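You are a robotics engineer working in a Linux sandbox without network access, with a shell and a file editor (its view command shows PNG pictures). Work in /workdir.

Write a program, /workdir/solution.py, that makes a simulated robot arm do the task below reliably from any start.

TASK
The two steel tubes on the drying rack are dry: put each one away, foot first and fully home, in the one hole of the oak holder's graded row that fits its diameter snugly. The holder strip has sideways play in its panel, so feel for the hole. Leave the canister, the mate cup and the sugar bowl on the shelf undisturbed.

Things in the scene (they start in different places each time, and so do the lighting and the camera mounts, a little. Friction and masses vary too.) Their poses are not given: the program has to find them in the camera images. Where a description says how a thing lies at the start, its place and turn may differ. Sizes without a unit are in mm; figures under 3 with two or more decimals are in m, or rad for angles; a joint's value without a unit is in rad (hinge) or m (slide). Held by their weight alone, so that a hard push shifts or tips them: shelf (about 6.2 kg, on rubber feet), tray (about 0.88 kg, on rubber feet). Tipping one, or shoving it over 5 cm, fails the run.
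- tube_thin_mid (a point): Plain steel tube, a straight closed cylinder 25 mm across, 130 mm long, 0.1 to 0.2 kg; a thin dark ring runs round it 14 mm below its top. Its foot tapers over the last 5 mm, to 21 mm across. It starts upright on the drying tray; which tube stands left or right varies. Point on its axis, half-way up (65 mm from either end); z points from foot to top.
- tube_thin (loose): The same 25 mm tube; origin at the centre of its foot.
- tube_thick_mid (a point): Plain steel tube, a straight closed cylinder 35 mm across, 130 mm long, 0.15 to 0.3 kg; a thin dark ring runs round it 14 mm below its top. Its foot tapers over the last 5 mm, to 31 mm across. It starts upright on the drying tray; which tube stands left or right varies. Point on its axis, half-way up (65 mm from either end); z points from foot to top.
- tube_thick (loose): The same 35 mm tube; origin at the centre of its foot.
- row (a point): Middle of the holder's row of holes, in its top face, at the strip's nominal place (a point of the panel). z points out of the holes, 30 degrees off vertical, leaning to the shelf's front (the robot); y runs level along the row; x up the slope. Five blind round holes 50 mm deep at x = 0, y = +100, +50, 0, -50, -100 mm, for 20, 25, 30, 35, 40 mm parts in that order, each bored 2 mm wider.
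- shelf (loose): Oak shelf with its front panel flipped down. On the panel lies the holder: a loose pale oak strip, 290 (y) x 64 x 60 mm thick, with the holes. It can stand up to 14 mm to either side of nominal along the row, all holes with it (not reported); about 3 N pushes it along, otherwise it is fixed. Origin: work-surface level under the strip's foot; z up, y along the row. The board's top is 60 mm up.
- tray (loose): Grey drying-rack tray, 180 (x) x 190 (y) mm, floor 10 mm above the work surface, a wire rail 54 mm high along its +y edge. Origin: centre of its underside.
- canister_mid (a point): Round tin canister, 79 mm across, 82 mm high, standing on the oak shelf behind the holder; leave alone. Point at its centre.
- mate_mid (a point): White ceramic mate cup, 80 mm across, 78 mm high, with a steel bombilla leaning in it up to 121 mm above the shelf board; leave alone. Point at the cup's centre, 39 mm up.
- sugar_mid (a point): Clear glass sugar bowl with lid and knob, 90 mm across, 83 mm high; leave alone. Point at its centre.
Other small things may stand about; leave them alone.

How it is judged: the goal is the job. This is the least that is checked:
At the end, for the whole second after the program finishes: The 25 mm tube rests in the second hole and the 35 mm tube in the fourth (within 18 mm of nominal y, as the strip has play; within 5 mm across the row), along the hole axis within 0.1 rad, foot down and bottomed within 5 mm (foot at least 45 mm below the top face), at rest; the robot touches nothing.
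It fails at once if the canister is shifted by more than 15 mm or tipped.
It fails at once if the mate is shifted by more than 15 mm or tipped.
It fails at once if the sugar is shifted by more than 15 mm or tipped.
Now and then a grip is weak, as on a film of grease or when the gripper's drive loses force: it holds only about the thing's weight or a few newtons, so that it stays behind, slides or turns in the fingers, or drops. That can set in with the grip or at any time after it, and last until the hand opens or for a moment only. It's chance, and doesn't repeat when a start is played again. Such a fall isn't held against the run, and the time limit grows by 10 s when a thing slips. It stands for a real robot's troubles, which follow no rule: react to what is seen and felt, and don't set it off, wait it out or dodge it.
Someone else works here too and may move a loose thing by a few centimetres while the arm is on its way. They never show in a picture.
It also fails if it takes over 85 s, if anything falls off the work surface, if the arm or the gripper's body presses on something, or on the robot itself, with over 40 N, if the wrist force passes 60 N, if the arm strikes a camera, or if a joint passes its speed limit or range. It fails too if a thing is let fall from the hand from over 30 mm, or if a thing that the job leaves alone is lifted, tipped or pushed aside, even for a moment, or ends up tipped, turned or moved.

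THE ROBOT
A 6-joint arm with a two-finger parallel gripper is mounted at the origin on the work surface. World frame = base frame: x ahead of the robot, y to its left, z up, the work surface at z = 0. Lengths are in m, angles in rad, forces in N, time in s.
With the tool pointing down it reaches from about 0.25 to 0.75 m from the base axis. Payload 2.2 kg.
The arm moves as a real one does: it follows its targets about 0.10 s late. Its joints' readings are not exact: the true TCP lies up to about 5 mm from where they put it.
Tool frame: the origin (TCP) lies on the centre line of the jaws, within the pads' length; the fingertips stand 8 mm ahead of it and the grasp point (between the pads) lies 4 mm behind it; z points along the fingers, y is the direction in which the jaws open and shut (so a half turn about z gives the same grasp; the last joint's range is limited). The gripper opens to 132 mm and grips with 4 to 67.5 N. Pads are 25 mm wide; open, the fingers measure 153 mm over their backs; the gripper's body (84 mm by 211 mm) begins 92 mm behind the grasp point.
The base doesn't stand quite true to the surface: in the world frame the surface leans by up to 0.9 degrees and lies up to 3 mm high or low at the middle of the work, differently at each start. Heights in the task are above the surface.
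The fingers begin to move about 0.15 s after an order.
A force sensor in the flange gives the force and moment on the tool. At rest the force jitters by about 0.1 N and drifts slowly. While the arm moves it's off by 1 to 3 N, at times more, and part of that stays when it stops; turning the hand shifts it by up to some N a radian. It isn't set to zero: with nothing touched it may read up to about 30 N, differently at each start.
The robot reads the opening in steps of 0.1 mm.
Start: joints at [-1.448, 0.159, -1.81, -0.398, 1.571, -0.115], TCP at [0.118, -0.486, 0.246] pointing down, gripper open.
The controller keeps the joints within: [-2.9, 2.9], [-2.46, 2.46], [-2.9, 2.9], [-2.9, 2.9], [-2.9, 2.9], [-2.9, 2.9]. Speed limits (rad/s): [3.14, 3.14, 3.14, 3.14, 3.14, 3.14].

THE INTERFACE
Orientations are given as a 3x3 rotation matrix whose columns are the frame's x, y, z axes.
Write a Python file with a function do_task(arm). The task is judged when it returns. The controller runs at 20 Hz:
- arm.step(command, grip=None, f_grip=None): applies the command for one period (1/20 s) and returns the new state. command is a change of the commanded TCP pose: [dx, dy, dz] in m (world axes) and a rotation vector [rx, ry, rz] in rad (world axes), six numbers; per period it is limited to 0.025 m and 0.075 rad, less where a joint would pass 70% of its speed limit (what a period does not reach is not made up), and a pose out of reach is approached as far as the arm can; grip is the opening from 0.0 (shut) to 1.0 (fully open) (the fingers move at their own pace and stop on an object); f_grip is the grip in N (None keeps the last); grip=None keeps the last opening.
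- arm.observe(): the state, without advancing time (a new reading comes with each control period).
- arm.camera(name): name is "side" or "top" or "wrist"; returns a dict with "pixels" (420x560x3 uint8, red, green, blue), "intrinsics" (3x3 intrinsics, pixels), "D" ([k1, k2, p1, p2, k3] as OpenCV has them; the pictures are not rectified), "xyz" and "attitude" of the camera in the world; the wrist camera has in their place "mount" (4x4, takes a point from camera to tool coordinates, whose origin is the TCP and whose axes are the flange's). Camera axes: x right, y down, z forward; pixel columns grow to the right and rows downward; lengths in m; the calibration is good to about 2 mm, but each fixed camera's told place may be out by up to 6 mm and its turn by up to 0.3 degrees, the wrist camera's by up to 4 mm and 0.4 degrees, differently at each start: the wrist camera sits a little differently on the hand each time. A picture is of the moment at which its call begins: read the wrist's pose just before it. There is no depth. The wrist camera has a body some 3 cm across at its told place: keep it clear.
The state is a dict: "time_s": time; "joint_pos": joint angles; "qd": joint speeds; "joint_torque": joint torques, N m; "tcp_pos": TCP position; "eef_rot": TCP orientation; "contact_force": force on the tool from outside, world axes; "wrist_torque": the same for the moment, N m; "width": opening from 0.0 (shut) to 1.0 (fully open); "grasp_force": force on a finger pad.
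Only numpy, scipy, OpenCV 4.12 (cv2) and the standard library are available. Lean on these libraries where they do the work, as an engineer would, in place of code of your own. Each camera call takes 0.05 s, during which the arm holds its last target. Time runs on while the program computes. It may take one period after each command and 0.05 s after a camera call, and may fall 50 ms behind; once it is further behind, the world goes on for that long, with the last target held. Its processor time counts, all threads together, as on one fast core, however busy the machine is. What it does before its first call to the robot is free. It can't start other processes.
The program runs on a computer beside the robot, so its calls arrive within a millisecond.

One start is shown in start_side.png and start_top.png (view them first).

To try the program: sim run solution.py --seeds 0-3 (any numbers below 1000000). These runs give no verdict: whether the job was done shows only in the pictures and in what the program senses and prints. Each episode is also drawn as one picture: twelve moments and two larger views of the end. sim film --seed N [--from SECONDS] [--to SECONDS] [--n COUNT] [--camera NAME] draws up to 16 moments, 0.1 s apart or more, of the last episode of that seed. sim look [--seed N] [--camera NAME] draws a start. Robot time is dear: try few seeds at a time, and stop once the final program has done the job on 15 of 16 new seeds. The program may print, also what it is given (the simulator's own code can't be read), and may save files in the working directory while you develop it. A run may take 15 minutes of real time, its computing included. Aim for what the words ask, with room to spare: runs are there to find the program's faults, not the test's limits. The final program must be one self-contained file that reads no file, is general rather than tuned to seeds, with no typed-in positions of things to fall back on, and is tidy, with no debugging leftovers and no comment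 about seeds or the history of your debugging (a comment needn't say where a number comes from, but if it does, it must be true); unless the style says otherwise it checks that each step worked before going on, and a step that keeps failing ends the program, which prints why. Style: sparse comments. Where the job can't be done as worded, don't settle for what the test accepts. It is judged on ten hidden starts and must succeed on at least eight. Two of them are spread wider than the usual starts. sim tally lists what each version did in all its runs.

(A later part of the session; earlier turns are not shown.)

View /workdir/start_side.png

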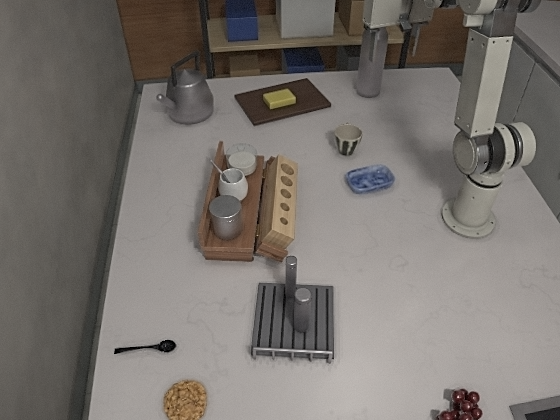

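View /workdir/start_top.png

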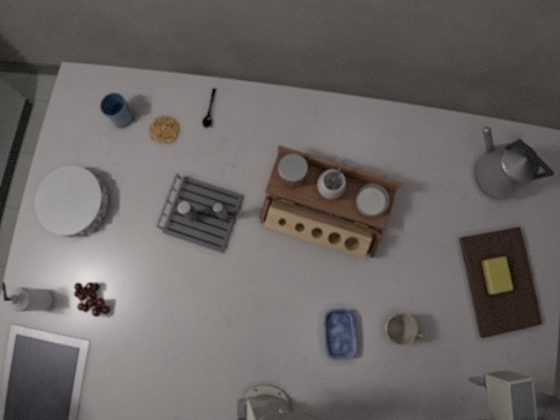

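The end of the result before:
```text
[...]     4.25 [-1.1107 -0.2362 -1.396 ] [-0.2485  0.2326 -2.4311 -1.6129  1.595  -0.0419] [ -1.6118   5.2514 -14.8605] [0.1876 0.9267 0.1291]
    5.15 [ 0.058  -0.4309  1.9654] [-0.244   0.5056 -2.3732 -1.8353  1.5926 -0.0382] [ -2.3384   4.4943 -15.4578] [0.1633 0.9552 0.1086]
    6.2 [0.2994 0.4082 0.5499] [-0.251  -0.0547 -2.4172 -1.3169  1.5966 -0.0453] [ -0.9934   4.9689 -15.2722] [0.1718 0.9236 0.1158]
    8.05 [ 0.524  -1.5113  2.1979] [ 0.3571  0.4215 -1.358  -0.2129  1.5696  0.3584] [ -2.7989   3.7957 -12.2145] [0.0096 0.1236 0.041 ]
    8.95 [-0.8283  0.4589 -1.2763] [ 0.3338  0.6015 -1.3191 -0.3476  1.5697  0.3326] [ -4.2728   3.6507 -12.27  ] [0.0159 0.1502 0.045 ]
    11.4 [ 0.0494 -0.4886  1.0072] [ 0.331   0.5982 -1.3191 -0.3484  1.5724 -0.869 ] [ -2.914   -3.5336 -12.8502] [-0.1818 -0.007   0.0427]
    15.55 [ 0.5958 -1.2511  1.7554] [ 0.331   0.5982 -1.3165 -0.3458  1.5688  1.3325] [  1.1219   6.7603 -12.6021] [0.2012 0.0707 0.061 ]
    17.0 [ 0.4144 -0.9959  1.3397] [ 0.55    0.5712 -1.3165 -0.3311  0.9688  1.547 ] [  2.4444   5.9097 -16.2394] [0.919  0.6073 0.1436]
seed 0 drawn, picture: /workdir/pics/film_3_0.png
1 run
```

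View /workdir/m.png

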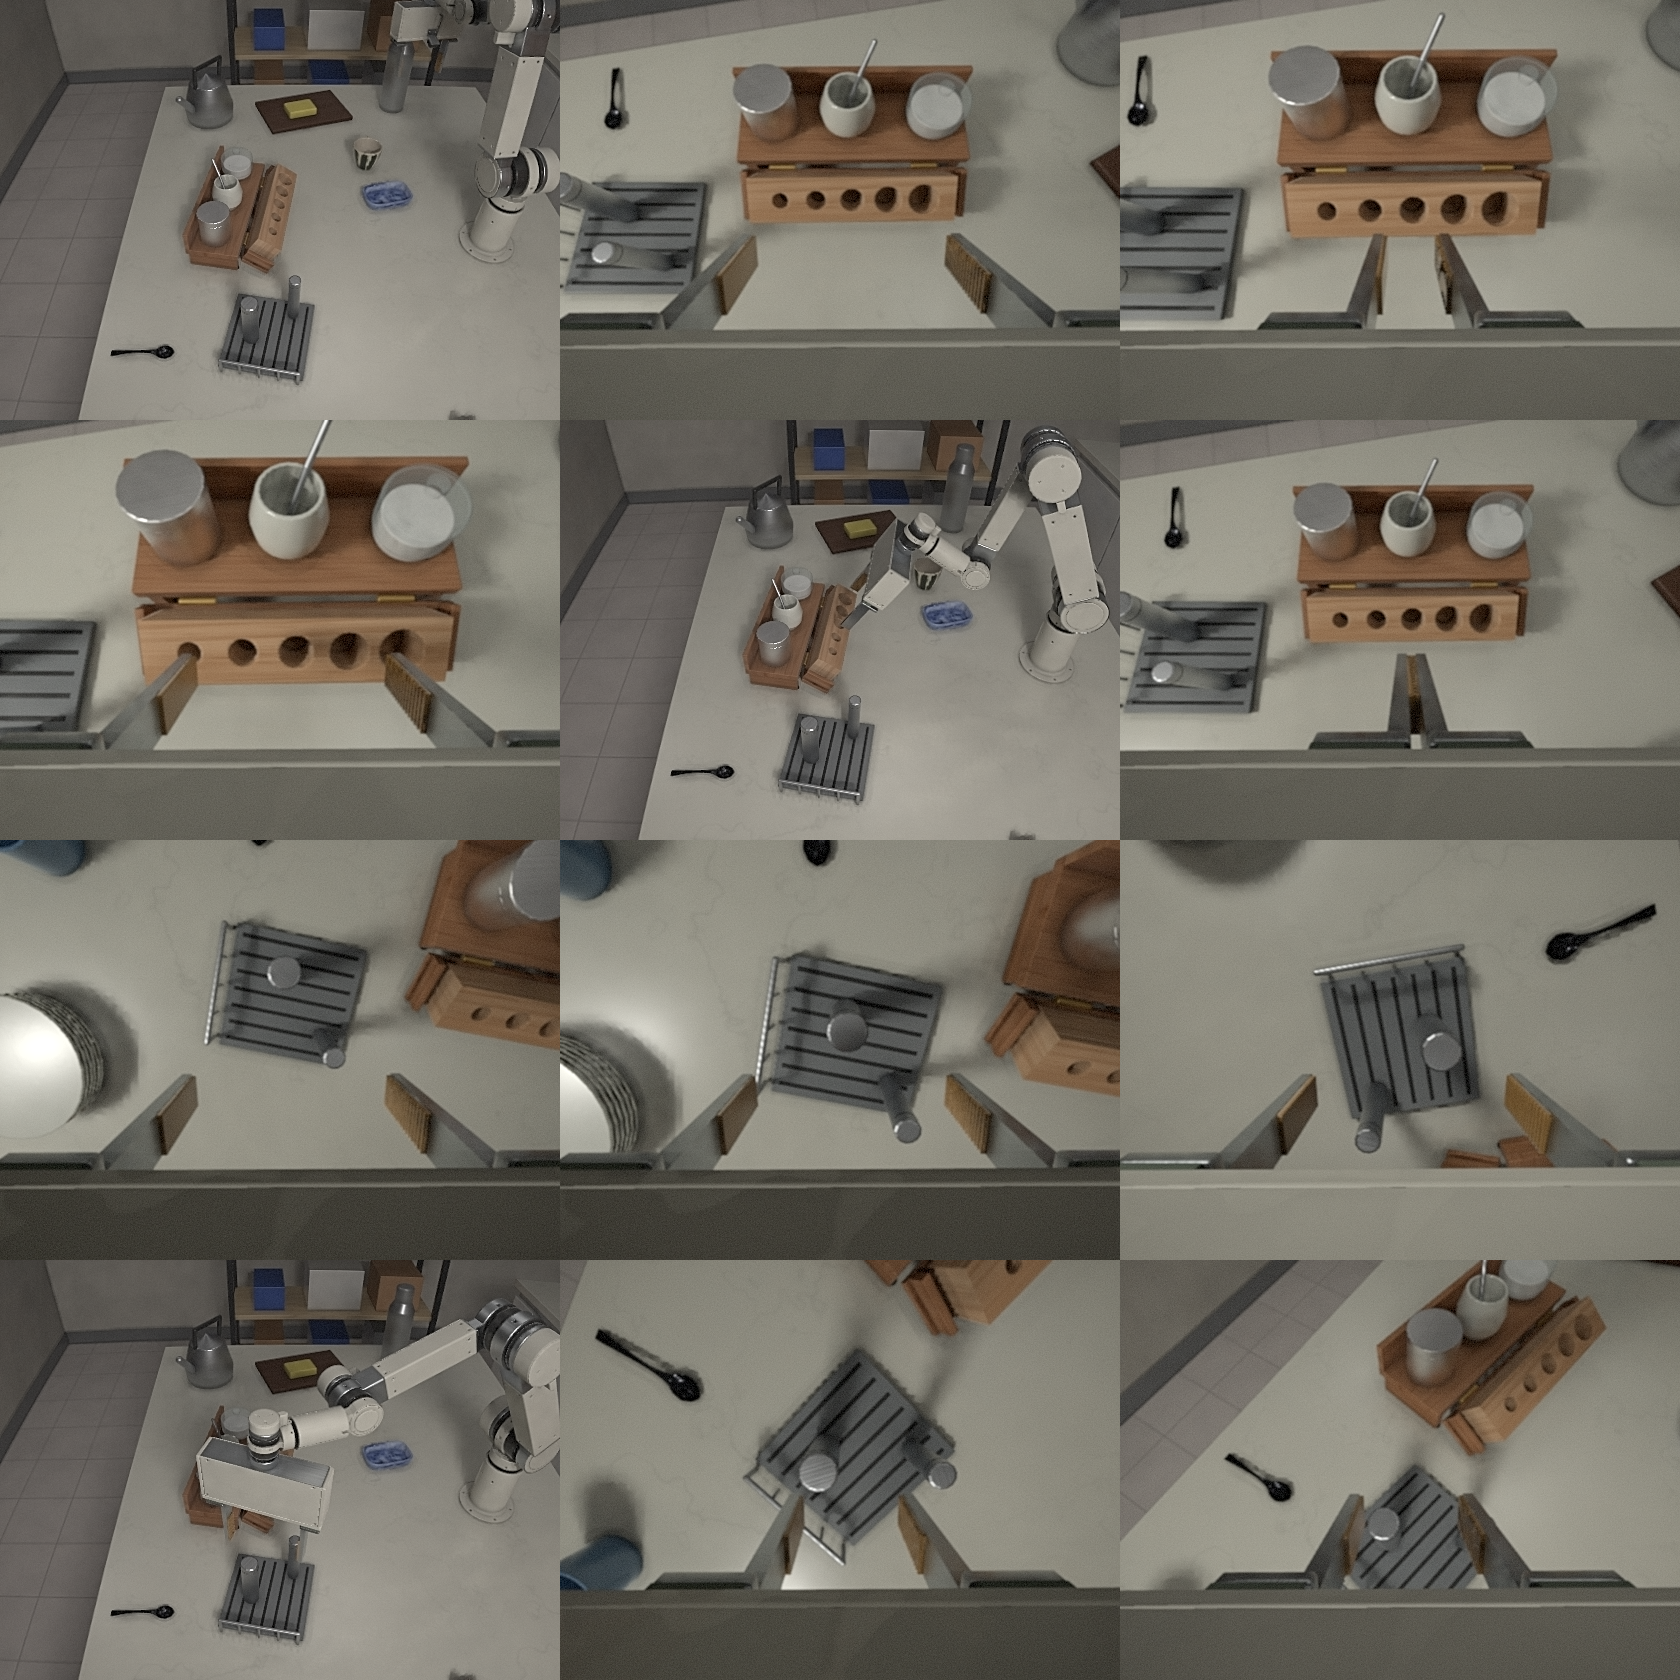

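```bash
cd /workdir; cat > a.py <<'E'
import cv2,numpy as np,pickle
from scipy.spatial.transform import Rotation as Rot
np.set_printoptions(precision=4,suppress=True,linewidth=160)
P,L=pickle.load(open('data/probe0.pkl','rb'))
def cr(i,x,y,w,h,k): return cv2.resize(P[i]['pixels'][y:y+h,x:x+w,::-1],None,fx=k,fy=k,interpolation=cv2.INTER_CUBIC)
cv2.imwrite('m.png',np.vstack([cr(3,140,160,300,90,5),cr(4,140,180,300,90,5),np.hstack([cr(7,220,80,150,150,5),cr(8,230,160,150,150,5)]),np.hstack([cr(1,210,265,125,125,4),cr(0,130,140,125,125,4),cr(9,220,180,125,125,4)])]))
# kinematics
Q=np.array([s['joint_pos'] for s in L]);X=np.array([s['tcp_pos'] for s in L]);R=np.array([s['eef_rot'] for s in L])
def r(a,t): return Rot.from_euler(a,t).as_matrix()
import itertools
for s5,s6 in itertools.product((1,-1),(1,-1)):
  R1=r('z',Q[:,0]);R2=R1@r('y',Q[:,1]);R3=R2@r('y',-Q[:,2]);R4=R3@r('y',Q[:,3]);R5=R4@r('z',s5*(Q[:,4]-np.pi/2));R6=R5@r('x',s6*Q[:,5])
  C=R6.transpose(0,2,1)@R; print(s5,s6,C.std(0).max())
  if C.std(0).max()<.01:
    print(C.mean(0))
    A=np.stack([R1[:,:,2],R1[:,:,0],R1[:,:,1],R2[:,:,0],R2[:,:,2],R3[:,:,0],R3[:,:,2],R4[:,:,0],R4[:,:,2],R5[:,:,0],R5[:,:,1]],-1).reshape(-1,11)
    c=np.linalg.lstsq(A,X.ravel(),rcond=None)[0];print(c,np.abs(A@c-X.ravel()).max())
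for s in L[55:125]: print(round(s['time_s'],2),s['tcp_pos']*1e3,s['contact_force'],s['width'])
E
python3 a.py
```

View /workdir/m.png

```text
1 1 2.410338583248811e-16
[[-0. -0.  1.]
 [ 0. -1. -0.]
 [ 1.  0.  0.]]
[ 0.2472 -0.      0.0572 -0.      0.3709  0.      0.2933  0.      0.1677  0.2534 -0.    ] 1.2212453270876722e-15
1 -1 0.6889489832237621
-1 1 0.19439042521681762
-1 -1 0.6885721087646941
2.9 [454.7849 -63.2169 278.3808] [ -0.8085   4.9581 -15.0727] 1.000271985494107
2.95 [457.5499 -57.6104 276.7073] [ -1.0906   5.6125 -14.5722] 1.000271985494107
3.0 [459.1878 -54.1771 275.5246] [ -1.5243   4.6532 -15.7936] 1.000271985494107
3.05 [459.8743 -52.8502 275.0777] [ -0.6572   4.7781 -15.7853] 1.000271985494107
3.1 [460.048  -52.7114 275.2634] [ -0.6954   4.8043 -15.5083] 1.000271985494107
3.15 [460.0451 -52.8432 275.4595] [ -0.9256   3.9746 -15.9252] 1.000271985494107
3.2 [459.9225 -52.8831 275.3789] [ -1.1809   3.8929 -15.4624] 1.000271985494107
3.25 [459.7395 -52.8875 275.1773] [ -0.9723   3.9418 -15.0413] 1.000271985494107
3.3 [459.5745 -52.8849 274.9894] [ -1.2278   4.2175 -15.2955] 1.000271985494107
3.35 [459.4519 -52.8804 274.8524] [ -1.3368   4.086  -14.8836] 1.000271985494107
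3.45 [459.327  -52.8925 274.7179] [ -1.8924   4.242  -15.0393] 1.000271985494107
3.5 [459.9056 -53.0566 274.5242] [ -2.4414   5.1436 -14.3169] 1.000271985494107
3.55 [461.9021 -53.6147 272.852 ] [ -2.8893   4.7577 -14.0264] 1.000271985494107
3.6 [465.3709 -54.5839 268.225 ] [ -3.1451   4.3163 -14.445 ] 0.9539135690540947
3.65 [469.9284 -55.6077 260.4841] [ -2.7679   5.1306 -14.1976] 0.8674372922333031
3.7 [475.075  -56.6812 250.594 ] [ -1.7226   4.3329 -14.3279] 0.7684799032940465
3.75 [480.3228 -57.7846 239.8655] [ -1.6456   4.7626 -15.8681] 0.6641734663040193
3.8 [485.1457 -58.8122 229.5315] [ -0.7041   3.9352 -14.7374] 0.5580840132970686
3.85 [488.6823 -59.5673 220.3638] [ -0.7696   3.9738 -15.4199] 0.45110305228165604
3.9 [490.6477 -59.9894 213.6488] [ -0.7298   4.1613 -17.1262] 0.3450135992747053
3.95 [491.4597 -60.1467 210.5323] [ -1.7785   4.7641 -16.4345] 0.2826080386823814
4.0 [491.8749 -60.1328 210.5795] [ -2.7032   5.2196 -15.0149] 0.26121184647929885
4.05 [492.1477 -60.0276 211.0931] [ -2.0272   5.3439 -14.9613] 0.2540797824116047
4.1 [492.2103 -59.8993 211.1856] [ -2.019    5.1446 -14.9207] 0.2514052583862194
4.15 [492.2235 -59.7897 211.1858] [ -2.0584   5.4487 -14.8323] 0.25051375037775764
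4.2 [492.2312 -59.7041 211.1831] [ -1.894    5.3521 -14.8371] 0.25051375037775764
4.25 [492.2394 -59.6406 211.184 ] [ -1.6118   5.2514 -14.8605] 0.24962224236929584
4.35 [492.257  -59.5708 211.1998] [ -1.7573   4.8708 -15.6453] 0.24962224236929584
4.4 [492.8443 -59.6476 212.154 ] [ -3.3144   5.0404 -14.9337] 0.24962224236929584
4.45 [495.2102 -60.1431 212.3667] [ -2.3775   4.7662 -13.7294] 0.24962224236929584
4.5 [499.0428 -60.9085 208.8199] [ -2.5099   4.42   -13.2233] 0.2959806588093079
4.55 [503.7517 -61.8666 201.4424] [ -1.6763   5.4984 -14.3476] 0.3824569356300997
4.6 [508.9536 -62.9602 191.6436] [ -1.4623   5.0603 -14.3261] 0.4814143245693563
4.65 [514.2489 -64.0773 180.981 ] [ -1.0511   4.4502 -15.5029] 0.5857207615593835
4.7 [519.1513 -65.1246 170.7745] [ -1.4486   4.0776 -14.9365] 0.6918102145663342
4.75 [523.1134 -65.9743 162.152 ] [ -0.9991   3.4375 -16.0578] 0.7987911755817466
4.8 [525.5999 -66.5207 156.1408] [ -1.2722   4.5283 -16.9297] 0.9057721365971592
4.85 [526.6834 -66.7458 153.367 ] [ -1.0856   3.9314 -16.3629] 0.9672861891810215
4.9 [527.1155 -66.7904 153.1654] [ -1.6204   4.5248 -15.5706] 0.9886823813841039
4.95 [527.3842 -66.7817 153.6145] [ -1.7522   4.8905 -15.5249] 0.9958144454517981
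5.0 [527.489  -66.7605 153.737 ] [ -2.1313   4.6919 -15.4535] 0.9984889694771834
5.05 [527.5628 -66.7553 153.799 ] [ -2.1348   4.6242 -15.3304] 0.9993804774856452
5.1 [527.6402 -66.7697 153.8646] [ -2.1301   4.5662 -15.4789] 1.000271985494107
5.15 [527.7104 -66.7886 153.9254] [ -2.3384   4.4943 -15.4578] 1.000271985494107
5.3 [527.8422 -66.8231 154.0394] [ -2.0431   4.4971 -15.296 ] 1.000271985494107
5.35 [527.8006 -66.8334 154.2319] [ -1.8371   4.528  -16.5611] 1.000271985494107
5.4 [526.8283 -66.6028 157.0525] [ -0.2799   4.245  -18.514 ] 1.000271985494107
5.45 [522.8622 -65.6145 163.6883] [ -0.3555   4.3773 -17.343 ] 0.9539135690540947
5.5 [516.3704 -63.9914 174.5301] [ -1.1876   3.9022 -17.5651] 0.8674372922333031
5.55 [508.3963 -61.9979 188.8089] [ -0.9251   5.4536 -15.0875] 0.7684799032940465
5.6 [499.7118 -59.8277 205.2746] [ -1.5171   5.2288 -15.3258] 0.6641734663040193
5.65 [490.8801 -57.6164 222.5936] [ -2.3437   4.3649 -14.5488] 0.5580840132970686
5.7 [482.4254 -55.4401 239.5123] [ -0.6958   4.0629 -13.6285] 0.45110305228165604
5.75 [473.9651 -53.1398 253.6004] [ -1.7318   4.3742 -13.1058] 0.3450135992747053
5.8 [466.7891 -51.2299 264.2325] [ -3.0292   4.943  -13.9926] 0.23803263825929283
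5.85 [462.6815 -50.1288 271.9938] [ -2.5119   4.9712 -13.8764] 0.1310516772438803
5.9 [461.1383 -49.6963 275.8414] [ -2.3659   3.6112 -13.1654] 0.047249924448473854
5.95 [460.5179 -49.6908 275.6994] [ -0.7881   4.2244 -14.8159] 0.016047144152311878
6.0 [459.995  -50.0968 274.6838] [ -0.7344   5.0179 -14.9393] 0.005349048050770625
6.05 [459.7407 -50.629  274.2701] [ -1.7009   4.9397 -15.1623] 0.0035660320338470834
6.1 [459.586  -51.1691 274.0548] [ -1.4206   5.6667 -15.5468] 0.0035660320338470834
6.15 [459.4547 -51.6458 273.8856] [ -1.1657   5.1652 -15.4609] 0.0035660320338470834
6.2 [459.3472 -52.0427 273.7499] [ -0.9934   4.9689 -15.2722] 0.0035660320338470834
6.3 [459.1912 -52.575  273.5406] [ -1.3615   4.592  -15.3056] 0.0035660320338470834
6.35 [459.0816 -52.5363 273.1888] [ -1.3324   5.0758 -15.059 ] 0.0035660320338470834
6.4 [459.2643 -52.0876 272.8058] [ -1.9575   3.3842 -15.3764] 0.0035660320338470834
6.45 [460.099  -49.55   272.6415] [ -2.3026   3.4852 -15.3304] 0.04992444847385916
6.5 [461.718  -44.3656 272.8715] [ -3.2084   2.6965 -15.5291] 0.13550921728618917
6.55 [463.9051 -37.0404 273.5152] [ -3.3303   2.6826 -15.6035] 0.2353581142339075
6.6 [466.6399 -27.8312 274.4036] [ -2.6492   2.3748 -15.0113] 0.3396645512239347
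```

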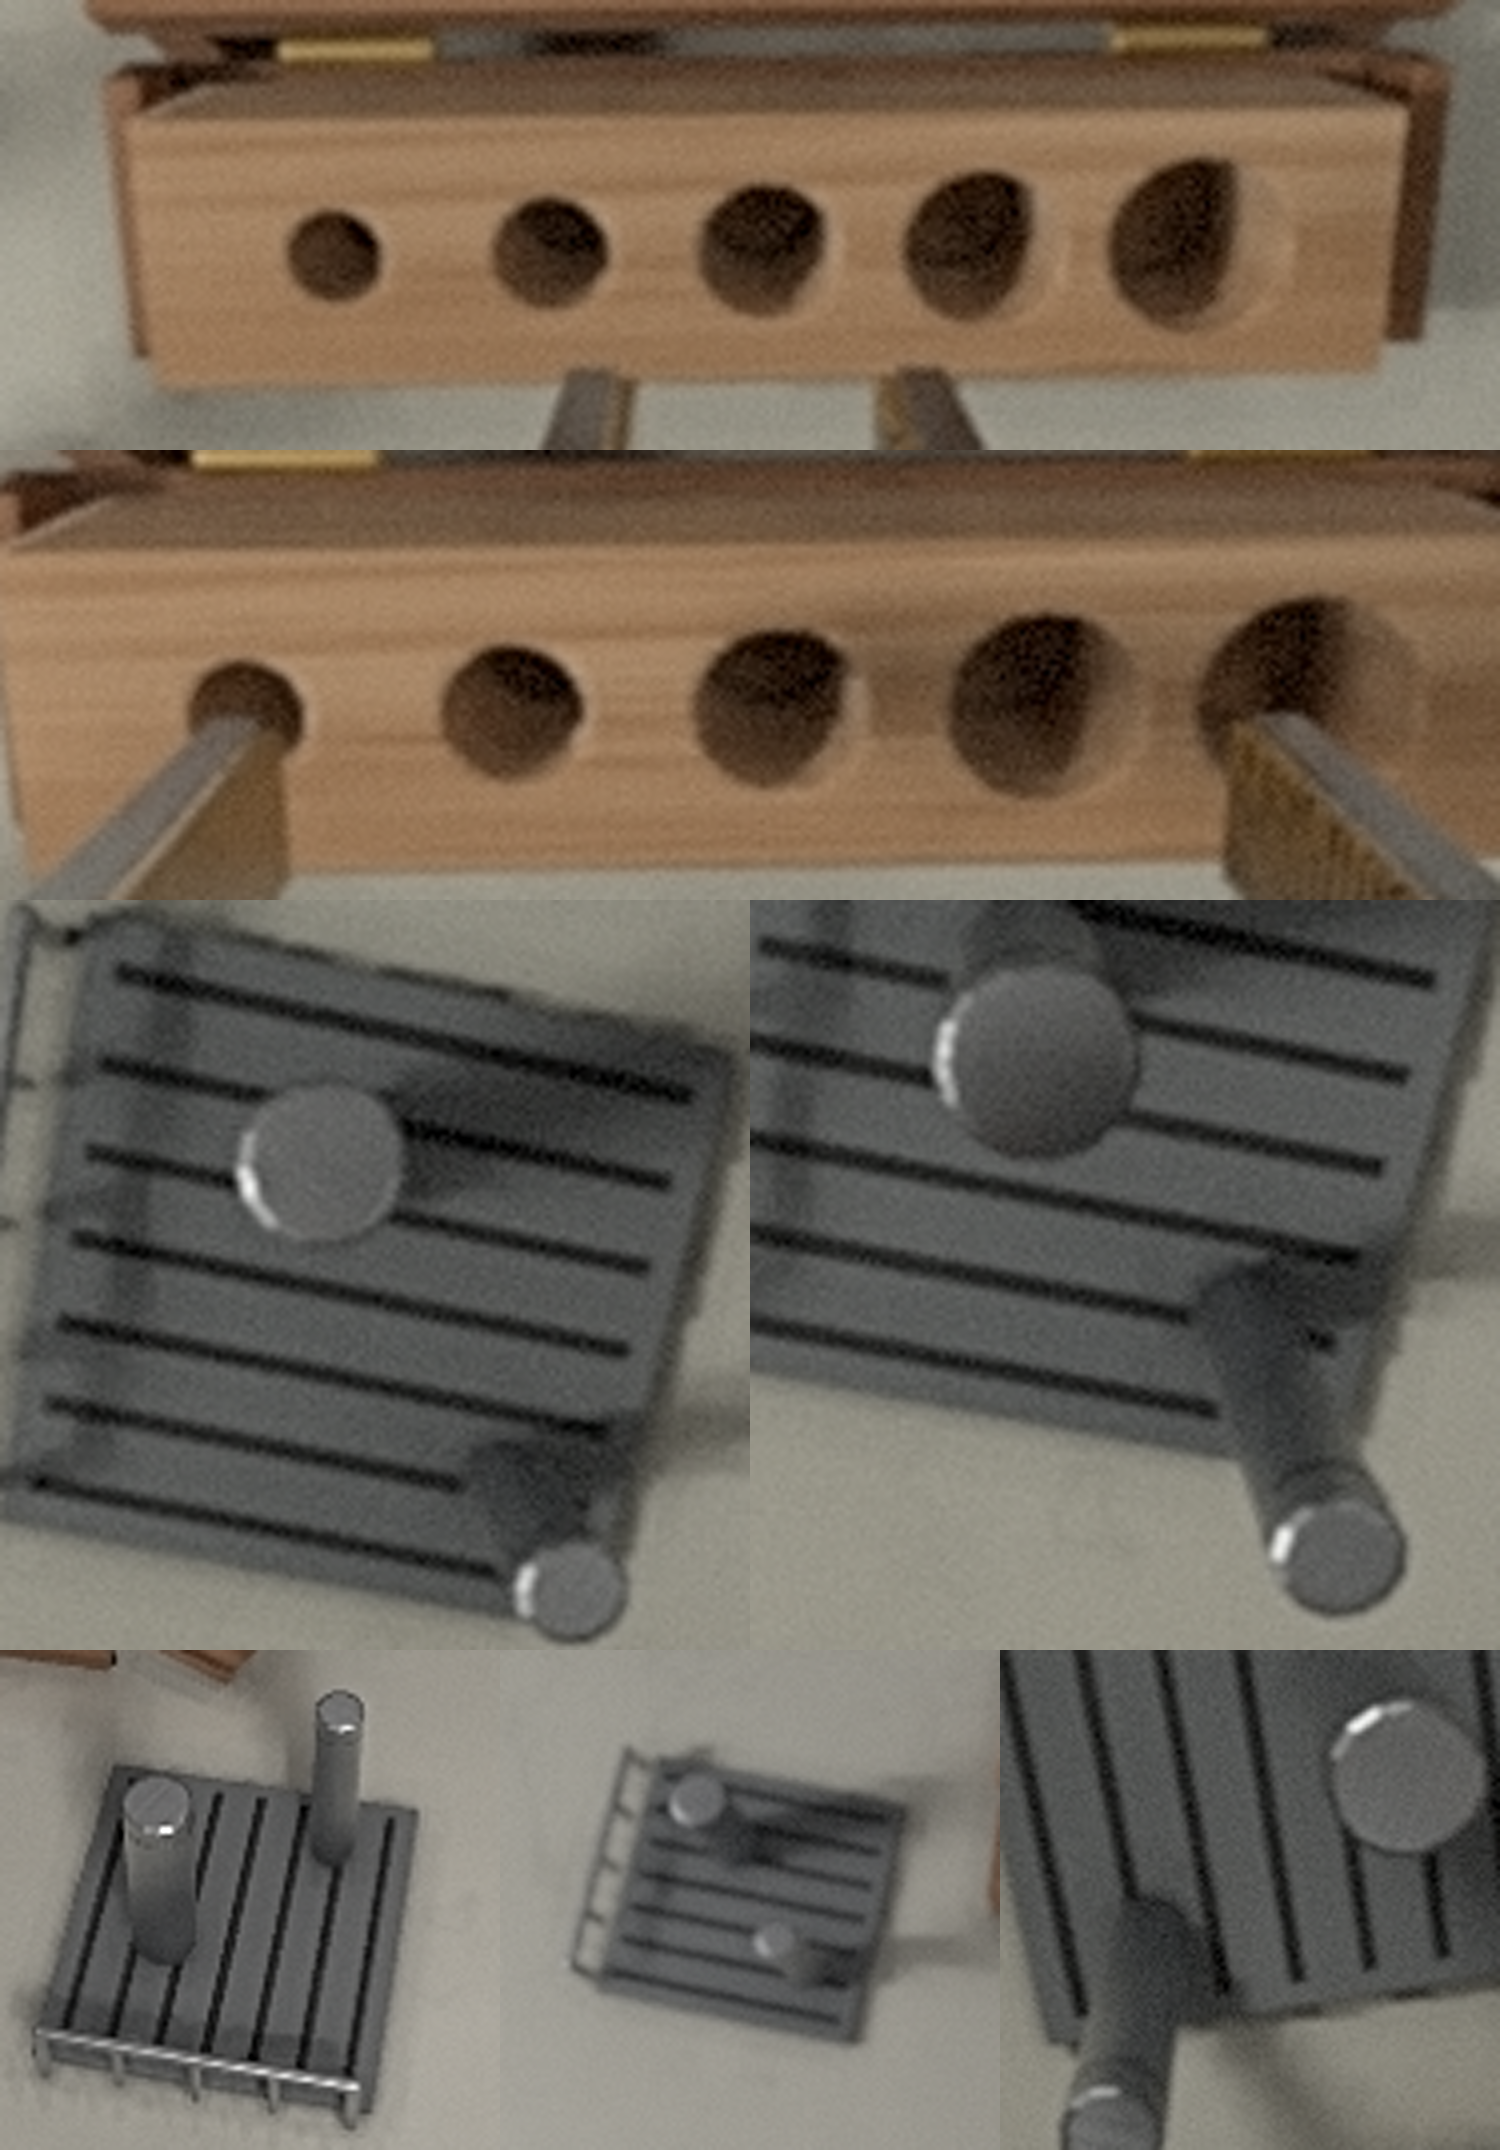

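```bash
cd /workdir; cat > vis.py <<'E'
"""Put the two steel tubes from the drying tray into their holes in the oak holder."""
from dataclasses import dataclass

import cv2
import numpy as np
from scipy.ndimage import maximum_filter
from scipy.spatial.transform import Rotation

EX, EY, EZ = np.eye(3)
DOWN = np.diag([1.0, -1.0, -1.0])
DT = 0.05

TUBE_LENGTH = 0.130
TUBE_RADIUS = {"thick": 0.0175, "thin": 0.0125}
TUBE_HOLE = {"thick": 3, "thin": 1}
HOLE_Y = np.array([0.10, 0.05, 0.0, -0.05, -0.10])
HOLE_RADIUS = np.array([0.011, 0.0135, 0.016, 0.0185, 0.021])
HOLE_DEPTH = 0.050
STRIP_HALF = (0.032, 0.145)
STRIP_TILT = np.radians(30)
ROW_HEIGHT = 0.088
TRAY_HALF = (0.090, 0.095)
TRAY_FLOOR = 0.010


class Failure(Exception):
    """A step did not work."""


# ---------------------------------------------------------------- geometry

def unit(v):
    return v / (np.linalg.norm(v, axis=-1, keepdims=True) + 1e-12)


def turn(rotvec):
    return cv2.Rodrigues(np.asarray(rotvec, float))[0]


def rotvec(R):
    return Rotation.from_matrix(R).as_rotvec()


def heading(v):
    return np.arctan2(v[1], v[0])


def angle_between(a, b):
    return np.arccos(np.clip(a @ b, -1, 1))


def swing(a, b):
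    """The smallest rotation that takes direction a to direction b."""
    return turn(unit(np.cross(a, b)) * angle_between(a, b))


@dataclass
class Pose:
    p: np.ndarray
    R: np.ndarray

    def __call__(self, local):
        return np.asarray(local) @ self.R.T + self.p

    def inverse(self):
        return Pose(-self.R.T @ self.p, self.R.T)

    def shifted(self, by):
        return Pose(self.p + by, self.R)


@dataclass
class Tube:
    top: np.ndarray
    axis: np.ndarray  # from the top to the foot
    radius: float

    def at(self, below_top):
        return self.top + np.multiply.outer(below_top, self.axis)

    @property
    def foot(self):
        return self.at(TUBE_LENGTH)

    @property
    def mid(self):
        return self.at(TUBE_LENGTH / 2)

    def moved(self, pose):
        return Tube(pose(self.top), pose.R @ self.axis, self.radius)


# An outline is an array of shape (2, n, 3): points and their tangents.

def segment(a, b, n):
    points = np.linspace(a, b, n)
    return np.stack([points, np.broadcast_to(unit(points[-1] - points[0]), points.shape)])


def arc(centre, u, v, radius, n, half_angle=np.pi):
    t = ((np.arange(n)[:, None] + 0.5) * 2 / n - 1) * half_angle
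    return np.stack([centre + radius * (np.cos(t) * u + np.sin(t) * v), np.cos(t) * v - np.sin(t) * u])


def rectangle(hx, hy):
    return np.array([[hx, hy, 0], [-hx, hy, 0], [-hx, -hy, 0], [hx, -hy, 0]])


def hole_rim(i):
    return arc(HOLE_Y[i] * EY, EX, EY, HOLE_RADIUS[i], 28)


def strip_outline():
    c = rectangle(*STRIP_HALF)
    sides = [segment(c[i - 1], c[i], n)[:, 1:-1] for i, n in enumerate((24, 10, 24, 10))]
    return np.concatenate([hole_rim(i) for i in range(len(HOLE_Y))] + sides, axis=1)


def tube_outline(tube, eye):
    """The edges of a tube as seen from the point eye."""
    r = tube.radius
    along = (eye - tube.top) @ tube.axis
    off_axis = eye - tube.at(along)
    distance = np.linalg.norm(off_axis)
    u = unit(off_axis)
    v = np.cross(tube.axis, u)
    graze = np.arccos(min(r / distance, 0.9))
    shoulder = TUBE_LENGTH - 0.005
    parts = [arc(tube.at(0.0005), u, v, r, 32, np.pi if along < 0 else graze)]
    for side in (-1, 1):
        out = r * (np.cos(graze) * u + side * np.sin(graze) * v)
        parts.append(segment(tube.at(0.006) + out, tube.at(shoulder - 0.003) + out, 16))
    if distance - r < 0.4 * (shoulder - along):  # the taper is hidden behind the shoulder
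        parts.append(arc(tube.at(shoulder), u, v, r, 14, graze))
    else:
        parts.append(arc(tube.foot, u, v, r - 0.002, 14, np.pi if along > TUBE_LENGTH else 0.7 * graze))
    return np.concatenate(parts, axis=1)


# ------------------------------------------------------------------ vision

def sample(image, uv):
    flat = uv.reshape(-1, uv.shape[-2], 2).astype(np.float32)
    values = cv2.remap(image, flat, None, cv2.INTER_LINEAR, borderMode=cv2.BORDER_REPLICATE)
    return values.reshape(uv.shape[:-1] + image.shape[2:])


class View:
    """A picture and the pose from which it was taken."""

    def __init__(self, shot, hand):
        self.hand = hand
        self.K, self.D = np.asarray(shot["intrinsics"]), np.asarray(shot["D"])
        self.image = cv2.GaussianBlur(shot["pixels"].astype(np.float32), (0, 0), 0.8)
        self.rows, self.cols = self.image.shape[:2]
        if "mount" in shot:
            mount = np.asarray(shot["mount"])
            self.pose = Pose(hand(mount[:3, 3]), hand.R @ mount[:3, :3])
            self.rows = int(self.project(hand([0.042, 0, -0.096]))[1]) - 8  # the gripper's body
        else:
            self.pose = Pose(np.asarray(shot["xyz"]), np.asarray(shot["attitude"]))
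        self.gx = cv2.Sobel(self.image, -1, 1, 0, scale=1 / 8)
        self.gy = cv2.Sobel(self.image, -1, 0, 1, scale=1 / 8)
        mean = np.full((1, 3), 1 / 3)
        xx, yy, xy = (cv2.transform(a, mean) for a in (self.gx ** 2, self.gy ** 2, self.gx * self.gy))
        norm = xx + yy + 2.0 ** 2
        self.edge_field = cv2.merge([(xx - yy) / norm, 2 * xy / norm])

    def project(self, points):
        # Plain numpy: cv2.projectPoints also builds Jacobians, too slow for the searches.
        c = ((points - self.pose.p).reshape(-1, 3) @ self.pose.R).reshape(points.shape)
        depth = np.maximum(c[..., 2], 1e-3)
        x, y = c[..., 0] / depth, c[..., 1] / depth
        k1, k2, p1, p2, k3 = self.D
        r2 = np.minimum(x * x + y * y, 2.0)
        gain = 1 + r2 * (k1 + r2 * (k2 + r2 * k3)) + 2 * (p1 * y + p2 * x)
        return np.stack([(x * gain + p2 * r2) * self.K[0, 0] + self.K[0, 2],
                         (y * gain + p1 * r2) * self.K[1, 1] + self.K[1, 2]], axis=-1)

    def sees(self, uv):
        u, v = uv[..., 0], uv[..., 1]
        return (u > 2) & (u < self.cols - 3) & (v > 2) & (v < self.rows - 3)

    def project_outline(self, outline):
        uv = self.project(outline[0])
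        tangent = unit(self.project(outline[0] + 1e-4 * outline[1]) - uv)
        return uv, tangent[..., ::-1] * (1, -1)

    def edge_support(self, outline):
        """For each outline point, how well an edge in the picture follows it (-1 to 1)."""
        uv, n = self.project_outline(outline)
        field = sample(self.edge_field, uv)
        nx, ny = n[..., 0], n[..., 1]
        return (field[..., 0] * (nx * nx - ny * ny) + field[..., 1] * 2 * nx * ny) * self.sees(uv)

    def nearest_edges(self, outline, reach):
        """Edge pixels within reach of the outline, with their normals and weights."""
        uv, n = self.project_outline(outline)
        offsets = np.linspace(-reach, reach, 33)
        probes = uv[:, None] + offsets[:, None] * n[:, None]
        gx, gy = sample(self.gx, probes), sample(self.gy, probes)
        nx, ny = n[:, 0, None, None], n[:, 1, None, None]
        across = np.sqrt(np.mean((gx * nx + gy * ny) ** 2, axis=-1))
        along = np.sqrt(np.mean((gx * ny - gy * nx) ** 2, axis=-1))
        across = cv2.GaussianBlur(across, (0, 1), 0.4 / (offsets[1] - offsets[0]))
        peak = (across == maximum_filter(across, (1, 3))) & (across > 1.5 * along)
        peak[:, [0, -1]] = False
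        strength = peak * across ** 2 / (across ** 2 + 3.0 ** 2)
        best = np.arange(len(uv)), np.argmax(strength * np.exp(-0.7 * (offsets / reach) ** 2), axis=1)
        return probes[best], n, strength[best] * self.sees(uv)


def fit_outline(views, outline_of, sigma, reaches, start=None):
    """Robust edge fit of the parameters x of outline_of(x, view), with the prior x ~ N(0, sigma)."""
    sigma = np.asarray(sigma)
    x = np.zeros(len(sigma)) if start is None else np.array(start, float)
    for reach in reaches:
        A, b = [np.diag(1 / sigma)], [-x / sigma]
        for view in views:
            outline = outline_of(x, view)
            edges, normal, weight = view.nearest_edges(outline, reach)
            uv = view.project(outline[0])
            error = np.sum((edges - uv) * normal, axis=1)
            nudged = np.array([outline_of(x + h, view)[0] for h in 1e-6 * np.eye(len(x))])
            J = np.sum((view.project(nudged) - uv) * normal, axis=-1).T / 1e-6
            w = np.sqrt(weight / (1 + (error / (0.3 * reach)) ** 2))
            A.append(J * w[:, None])
            b.append(error * w)
        x += np.linalg.lstsq(np.vstack(A), np.concatenate(b), rcond=None)[0]
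    return x


def level_grid(centre, half, step):
    """Points of a level square; the first index runs along y, the second along x."""
    n = round(half / step)
    x, y = np.meshgrid(*[np.arange(-n, n + 1) * step] * 2)
    return centre + np.stack([x, y, np.zeros_like(x)], axis=-1)


def match_shape(view, colour_mix, grid, yaws, layers):
    """Best place on the grid and yaw for a shape made of (polygon, shade) layers."""
    step = grid[0, 1, 0] - grid[0, 0, 0]
    centre, eye = grid.mean(axis=(0, 1)), view.pose.p
    plan = sample(view.image, view.project(grid)) @ np.float32(colour_mix)
    best = (-np.inf, centre, 0.0)
    for yaw in yaws:
        polygons = []
        for polygon, _ in layers:
            rays = Pose(centre, turn(yaw * EZ))(polygon) - eye
            polygons.append((eye + rays * (centre[2] - eye[2]) / rays[:, 2:] - centre)[:, :2] / step)
        half = np.ceil(np.abs(polygons[0]).max(axis=0)).astype(int)
        template, mask = np.zeros((2, 2 * half[1] + 1, 2 * half[0] + 1), np.uint8)
        for polygon, (_, shade) in zip(polygons, layers):
            corners = [np.int32((polygon + half) * 16)]
            cv2.fillPoly(template, corners, shade, shift=4)
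            cv2.fillPoly(mask, corners, 1, shift=4)
        scores = cv2.matchTemplate(plan, np.float32(template), cv2.TM_CCOEFF_NORMED, mask=mask)
        _, score, _, (col, row) = cv2.minMaxLoc(np.where(np.abs(scores) <= 1, scores, 0))
        if score > best[0]:
            best = (score, grid[row + half[1], col + half[0]], yaw)
    return best


def find_tray(view):
    hx, hy = TRAY_HALF
    layers = [(rectangle(hx + 0.015, hy + 0.015), 200), (rectangle(hx, hy), 110)]
    layers += [(rectangle(0.001, hy - 0.01) + x * EX, 40) for x in np.linspace(-0.07, 0.07, 6)]
    grid = level_grid(np.array([0.5, 0, TRAY_FLOOR]), 0.68, 0.004)[:, 60:-60]
    score, p, yaw = match_shape(view, (0.3, 0.3, 0.4), grid, np.radians(np.arange(-60, 61, 5)), layers)
    print('tray',score) #DBG
    if score < 0.45:
        raise Failure("the tray is not in sight")
    return Pose(p, turn(yaw * EZ))


def match_strip(view, grid, yaws):
    slope = Pose(np.zeros(3), turn(-STRIP_TILT * EY))
    hx, hy = STRIP_HALF
    layers = [(slope(rectangle(hx + 0.008, hy + 0.025) - 0.008 * EX), 60), (slope(rectangle(hx, hy)), 200)]
    layers += [(slope(hole_rim(i)[0]), 90) for i in range(len(HOLE_Y))]
    score, p, yaw = match_shape(view, (1, 0, -1), grid, yaws, layers)
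    print('strip match',round(score,2)) #DBG
    if score < 0.35:
        raise Failure("the holder is not in sight")
    return Pose(p, turn(yaw * EZ) @ slope.R)


def find_strip(view):
    grid = level_grid(np.array([0.5, 0, ROW_HEIGHT]), 0.6, 0.004)[:, 60:-60]
    return match_strip(view, grid, np.radians(np.arange(-48, 49, 4)))


def measure_strip(view, guess):
    """The pose of the row of holes from a close view; the guess may be some centimetres out."""
    grid = level_grid(guess.p, 0.25, 0.0025)[:, 25:-25]
    rough = match_strip(view, grid, heading(guess.R[:, 0]) + np.radians(np.arange(-12, 13, 2)))
    model = strip_outline()

    def pose_of(x):
        return Pose(rough.p + x[:3], turn(x[3:]) @ rough.R)

    def outline_of(x, _):
        pose = pose_of(x)
        return pose(model[0]), model[1] @ pose.R.T

    x = fit_outline([view], outline_of, [0.01, 0.01, 0.01, 0.006, 0.006, 0.05], (8, 6, 4, 3, 2, 2, 2))
    support = view.edge_support(outline_of(x, view)).mean()
    print('strip',pose_of(x).p,x,round(support,2)) #DBG
    if support < 0.3:
        raise Failure("the holes cannot be made out")
    return pose_of(x)


def tube_support(view, tube):
    return view.edge_support(tube_outline(tube, view.pose.p)).mean()


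def fit_tube(views, guess, frame, sigma, reaches=(5, 4, 3, 2, 2)):
    """Refine a tube; sigma bounds its shift along and its turn about the frame's axes."""
    def tube_of(x):
        axis = turn(frame @ x[3:]) @ guess.axis
        return Tube(guess.mid + frame @ x[:3] - axis * TUBE_LENGTH / 2, axis, guess.radius)

    return tube_of(fit_outline(views, lambda x, view: tube_outline(tube_of(x), view.pose.p), sigma, reaches))


def upright_scores(view, tops, radius):
    """Edge support for an upright tube under each of the points tops."""
    rim = arc(np.zeros(3), EX, EY, radius, 20)
    rim_score = view.edge_support((tops[..., None, :] + rim[0], rim[1])).mean(axis=-1)
    side = radius * unit(np.cross(EZ, view.pose.p - tops))
    drops = np.linspace(0.02, 0.11, 4)[:, None] * EZ
    flanks = np.concatenate([(tops + s * side)[..., None, :] - drops for s in (-1, 1)], axis=-2)
    return 0.7 * rim_score + 0.3 * view.edge_support((flanks, EZ)).mean(axis=-1)


def find_upright(close, fixed, radius, centre, half):
    """The best upright tube whose top is near centre, and its score."""
    tops = level_grid(centre, half, 0.002)
    score = upright_scores(close, tops, radius)
    for view in fixed:
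        # The fixed cameras agree with the wrist camera only to about a centimetre.
        coarse = maximum_filter(upright_scores(view, level_grid(centre, half, 0.003), radius), 7)
        score += 0.5 * cv2.resize(coarse, score.shape[::-1])
    best = np.unravel_index(np.argmax(score), score.shape)
    print('upright',radius,tops[best],round(score[best],2),'2nd',np.round(np.where(np.linalg.norm(tops-tops[best],axis=-1)>.02,score,0).max(),2)) #DBG
    return Tube(tops[best], -EZ, radius), score[best] / (1 + 0.5 * len(fixed))
E
cat > t1.py <<'E'
from vis import *
import pickle,time,glob
np.set_printoptions(precision=4,suppress=True,linewidth=160)
P,L=pickle.load(open('data/probe0.pkl','rb'))
V=[View(c,Pose(c['s']['tcp_pos'],c['s']['eef_rot'])) for c in P]
print(V[2].rows)
def draw(v,o,k=4,w=150,h=110):
    uv=v.project(o[0]);c=np.clip(uv.mean(0).astype(int)-(w//2,h//2),0,(560-w,420-h))
    im=cv2.resize(np.uint8(np.clip(v.image*1.4,0,255))[c[1]:c[1]+h,c[0]:c[0]+w,::-1],None,fx=k,fy=k,interpolation=cv2.INTER_CUBIC)
    for p in (uv-c+.5)*k-.5: cv2.circle(im,tuple(np.int32(np.round(p))),1,(0,255,0),-1)
    return im
t=time.time();T=find_tray(V[0]);S=find_strip(V[0]);print(T.p,heading(T.R[:,0]),S.p,time.time()-t)
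for i in (2,3,4,6):
    t=time.time();s=measure_strip(V[i],S);print(heading(s.R[:,0]),time.time()-t)
I=[]
for i in (7,8,9,11):
  for r in (.0175,.0125):
    t=time.time();u,sc=find_upright(V[i],V[:2],r,T.p+.13*EZ,.13)
    u=fit_tube([V[i]],u,np.eye(3),[.01,.01,.003,.005,.005,.005]);print(u,tube_support(V[i],u),time.time()-t)
    I.append(draw(V[i],tube_outline(u,V[i].pose.p),w=100,h=100))
J=[]
for i in range(1,9):
    c=dict(P[0]);im=cv2.imread(f'pics/look_{i}.png');c['pixels']=im[...,::-1].copy();v=View(c,None)
    T=find_tray(v);S=find_strip(v)
    for q in (T(rectangle(*TRAY_HALF)),S(rectangle(*STRIP_HALF))): cv2.polylines(im,[np.int32(v.project(q))],True,(0,255,0))
    J.append(im[60:320,80:480]);print(T.p,S.p)
cv2.imwrite('m.png',np.vstack([np.hstack(I[:4]),np.hstack(I[4:]),np.hstack(J[:4]),np.hstack(J[4:])]))
E
OMP_NUM_THREADS=1 python3 t1.py
```

View /workdir/m.png

```text
235
tray 0.6969233751296997
strip match 0.8
[0.596 0.26  0.01 ] -0.17453292519943295 [ 0.564 -0.072  0.088] 0.5165932178497314
strip match 0.87
strip [ 0.5516 -0.0804  0.0838] [ 0.0001 -0.0009 -0.0042 -0.001  -0.0005 -0.016 ] 0.87
-0.18996940201471588 0.11340594291687012
strip match 0.85
strip [ 0.5519 -0.0803  0.0834] [-0.0021 -0.0008 -0.0046 -0.0014 -0.0007  0.0185] 0.77
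-0.1902832677352526 0.09320282936096191
strip match 0.81
strip [ 0.5518 -0.0804  0.0839] [-0.0022 -0.0009 -0.0041  0.0029 -0.0001  0.0207] 0.45
-0.1903695379471295 0.10183334350585938
strip match 0.87
strip [ 0.5517 -0.0804  0.0837] [ 0.0002 -0.0009 -0.0043 -0.0013 -0.0004 -0.0168] 0.87
-0.19069480124121987 0.08505988121032715
upright 0.0175 [0.628 0.268 0.14 ] 1.01 2nd 0.76
Tube(top=array([0.6265, 0.2677, 0.1402]), axis=array([-0.0025,  0.0014, -1.    ]), radius=0.0175) 0.19428579421796272 0.23527979850769043
upright 0.0125 [0.532 0.212 0.14 ] 1.27 2nd 0.87
Tube(top=array([0.5333, 0.2113, 0.1408]), axis=array([ 0.0022,  0.0005, -1.    ]), radius=0.0125) 0.5243908749679128 0.19175481796264648
upright 0.0175 [0.626 0.268 0.14 ] 1.34 2nd 0.78
Tube(top=array([0.6254, 0.2672, 0.138 ]), axis=array([-0.0012, -0.0008, -1.    ]), radius=0.0175) 0.6551955930583374 0.1625370979309082
upright 0.0125 [0.642 0.268 0.14 ] 0.83 2nd 0.66
Tube(top=array([0.6413, 0.2682, 0.1398]), axis=array([-0.0008, -0.0004, -1.    ]), radius=0.0125) 0.10199754606915792 0.1585230827331543
upright 0.0175 [0.632 0.266 0.14 ] 1.38 2nd 0.93
Tube(top=array([0.6315, 0.2656, 0.1386]), axis=array([-0.002 ,  0.0015, -1.    ]), radius=0.0175) 0.47114094507348 0.16843008995056152
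upright 0.0125 [0.628 0.262 0.14 ] 0.85 2nd 0.73
Tube(top=array([0.6279, 0.2627, 0.1405]), axis=array([ 0.0016, -0.0001, -1.    ]), radius=0.0125) 0.28841587677307085 0.1538395881652832
upright 0.0175 [0.626 0.272 0.14 ] 1.43 2nd 0.65
Tube(top=array([0.6263, 0.2718, 0.1392]), axis=array([-0.0026, -0.0025, -1.    ]), radius=0.0175) 0.7262908678341785 0.1661992073059082
upright 0.0125 [0.532 0.214 0.14 ] 1.27 2nd 0.8
Tube(top=array([0.5318, 0.2142, 0.1409]), axis=array([ 0.0024,  0.0013, -1.    ]), radius=0.0125) 0.4996235864628426 0.1635277271270752
tray 0.6969233751296997
strip match 0.8
[0.596 0.26  0.01 ] [ 0.564 -0.072  0.088]
tray 0.6986307501792908
strip match 0.73
[0.532 0.264 0.01 ] [ 0.452 -0.116  0.088]
tray 0.7295029759407043
strip match 0.74
[0.524 0.276 0.01 ] [ 0.536 -0.088  0.088]
tray 0.7205681800842285
strip match 0.77
[0.62  0.156 0.01 ] [ 0.496 -0.14   0.088]
tray 0.7776190042495728
strip match 0.77
[0.584 0.196 0.01 ] [ 0.556 -0.136  0.088]
tray 0.7088482975959778
strip match 0.73
[0.488 0.176 0.01 ] [ 0.652 -0.188  0.088]
tray 0.7601026892662048
strip match 0.73
[0.572 0.216 0.01 ] [ 0.512 -0.216  0.088]
tray 0.7359095811843872
strip match 0.75
[0.516 0.296 0.01 ] [ 0.5   -0.26   0.088]
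```

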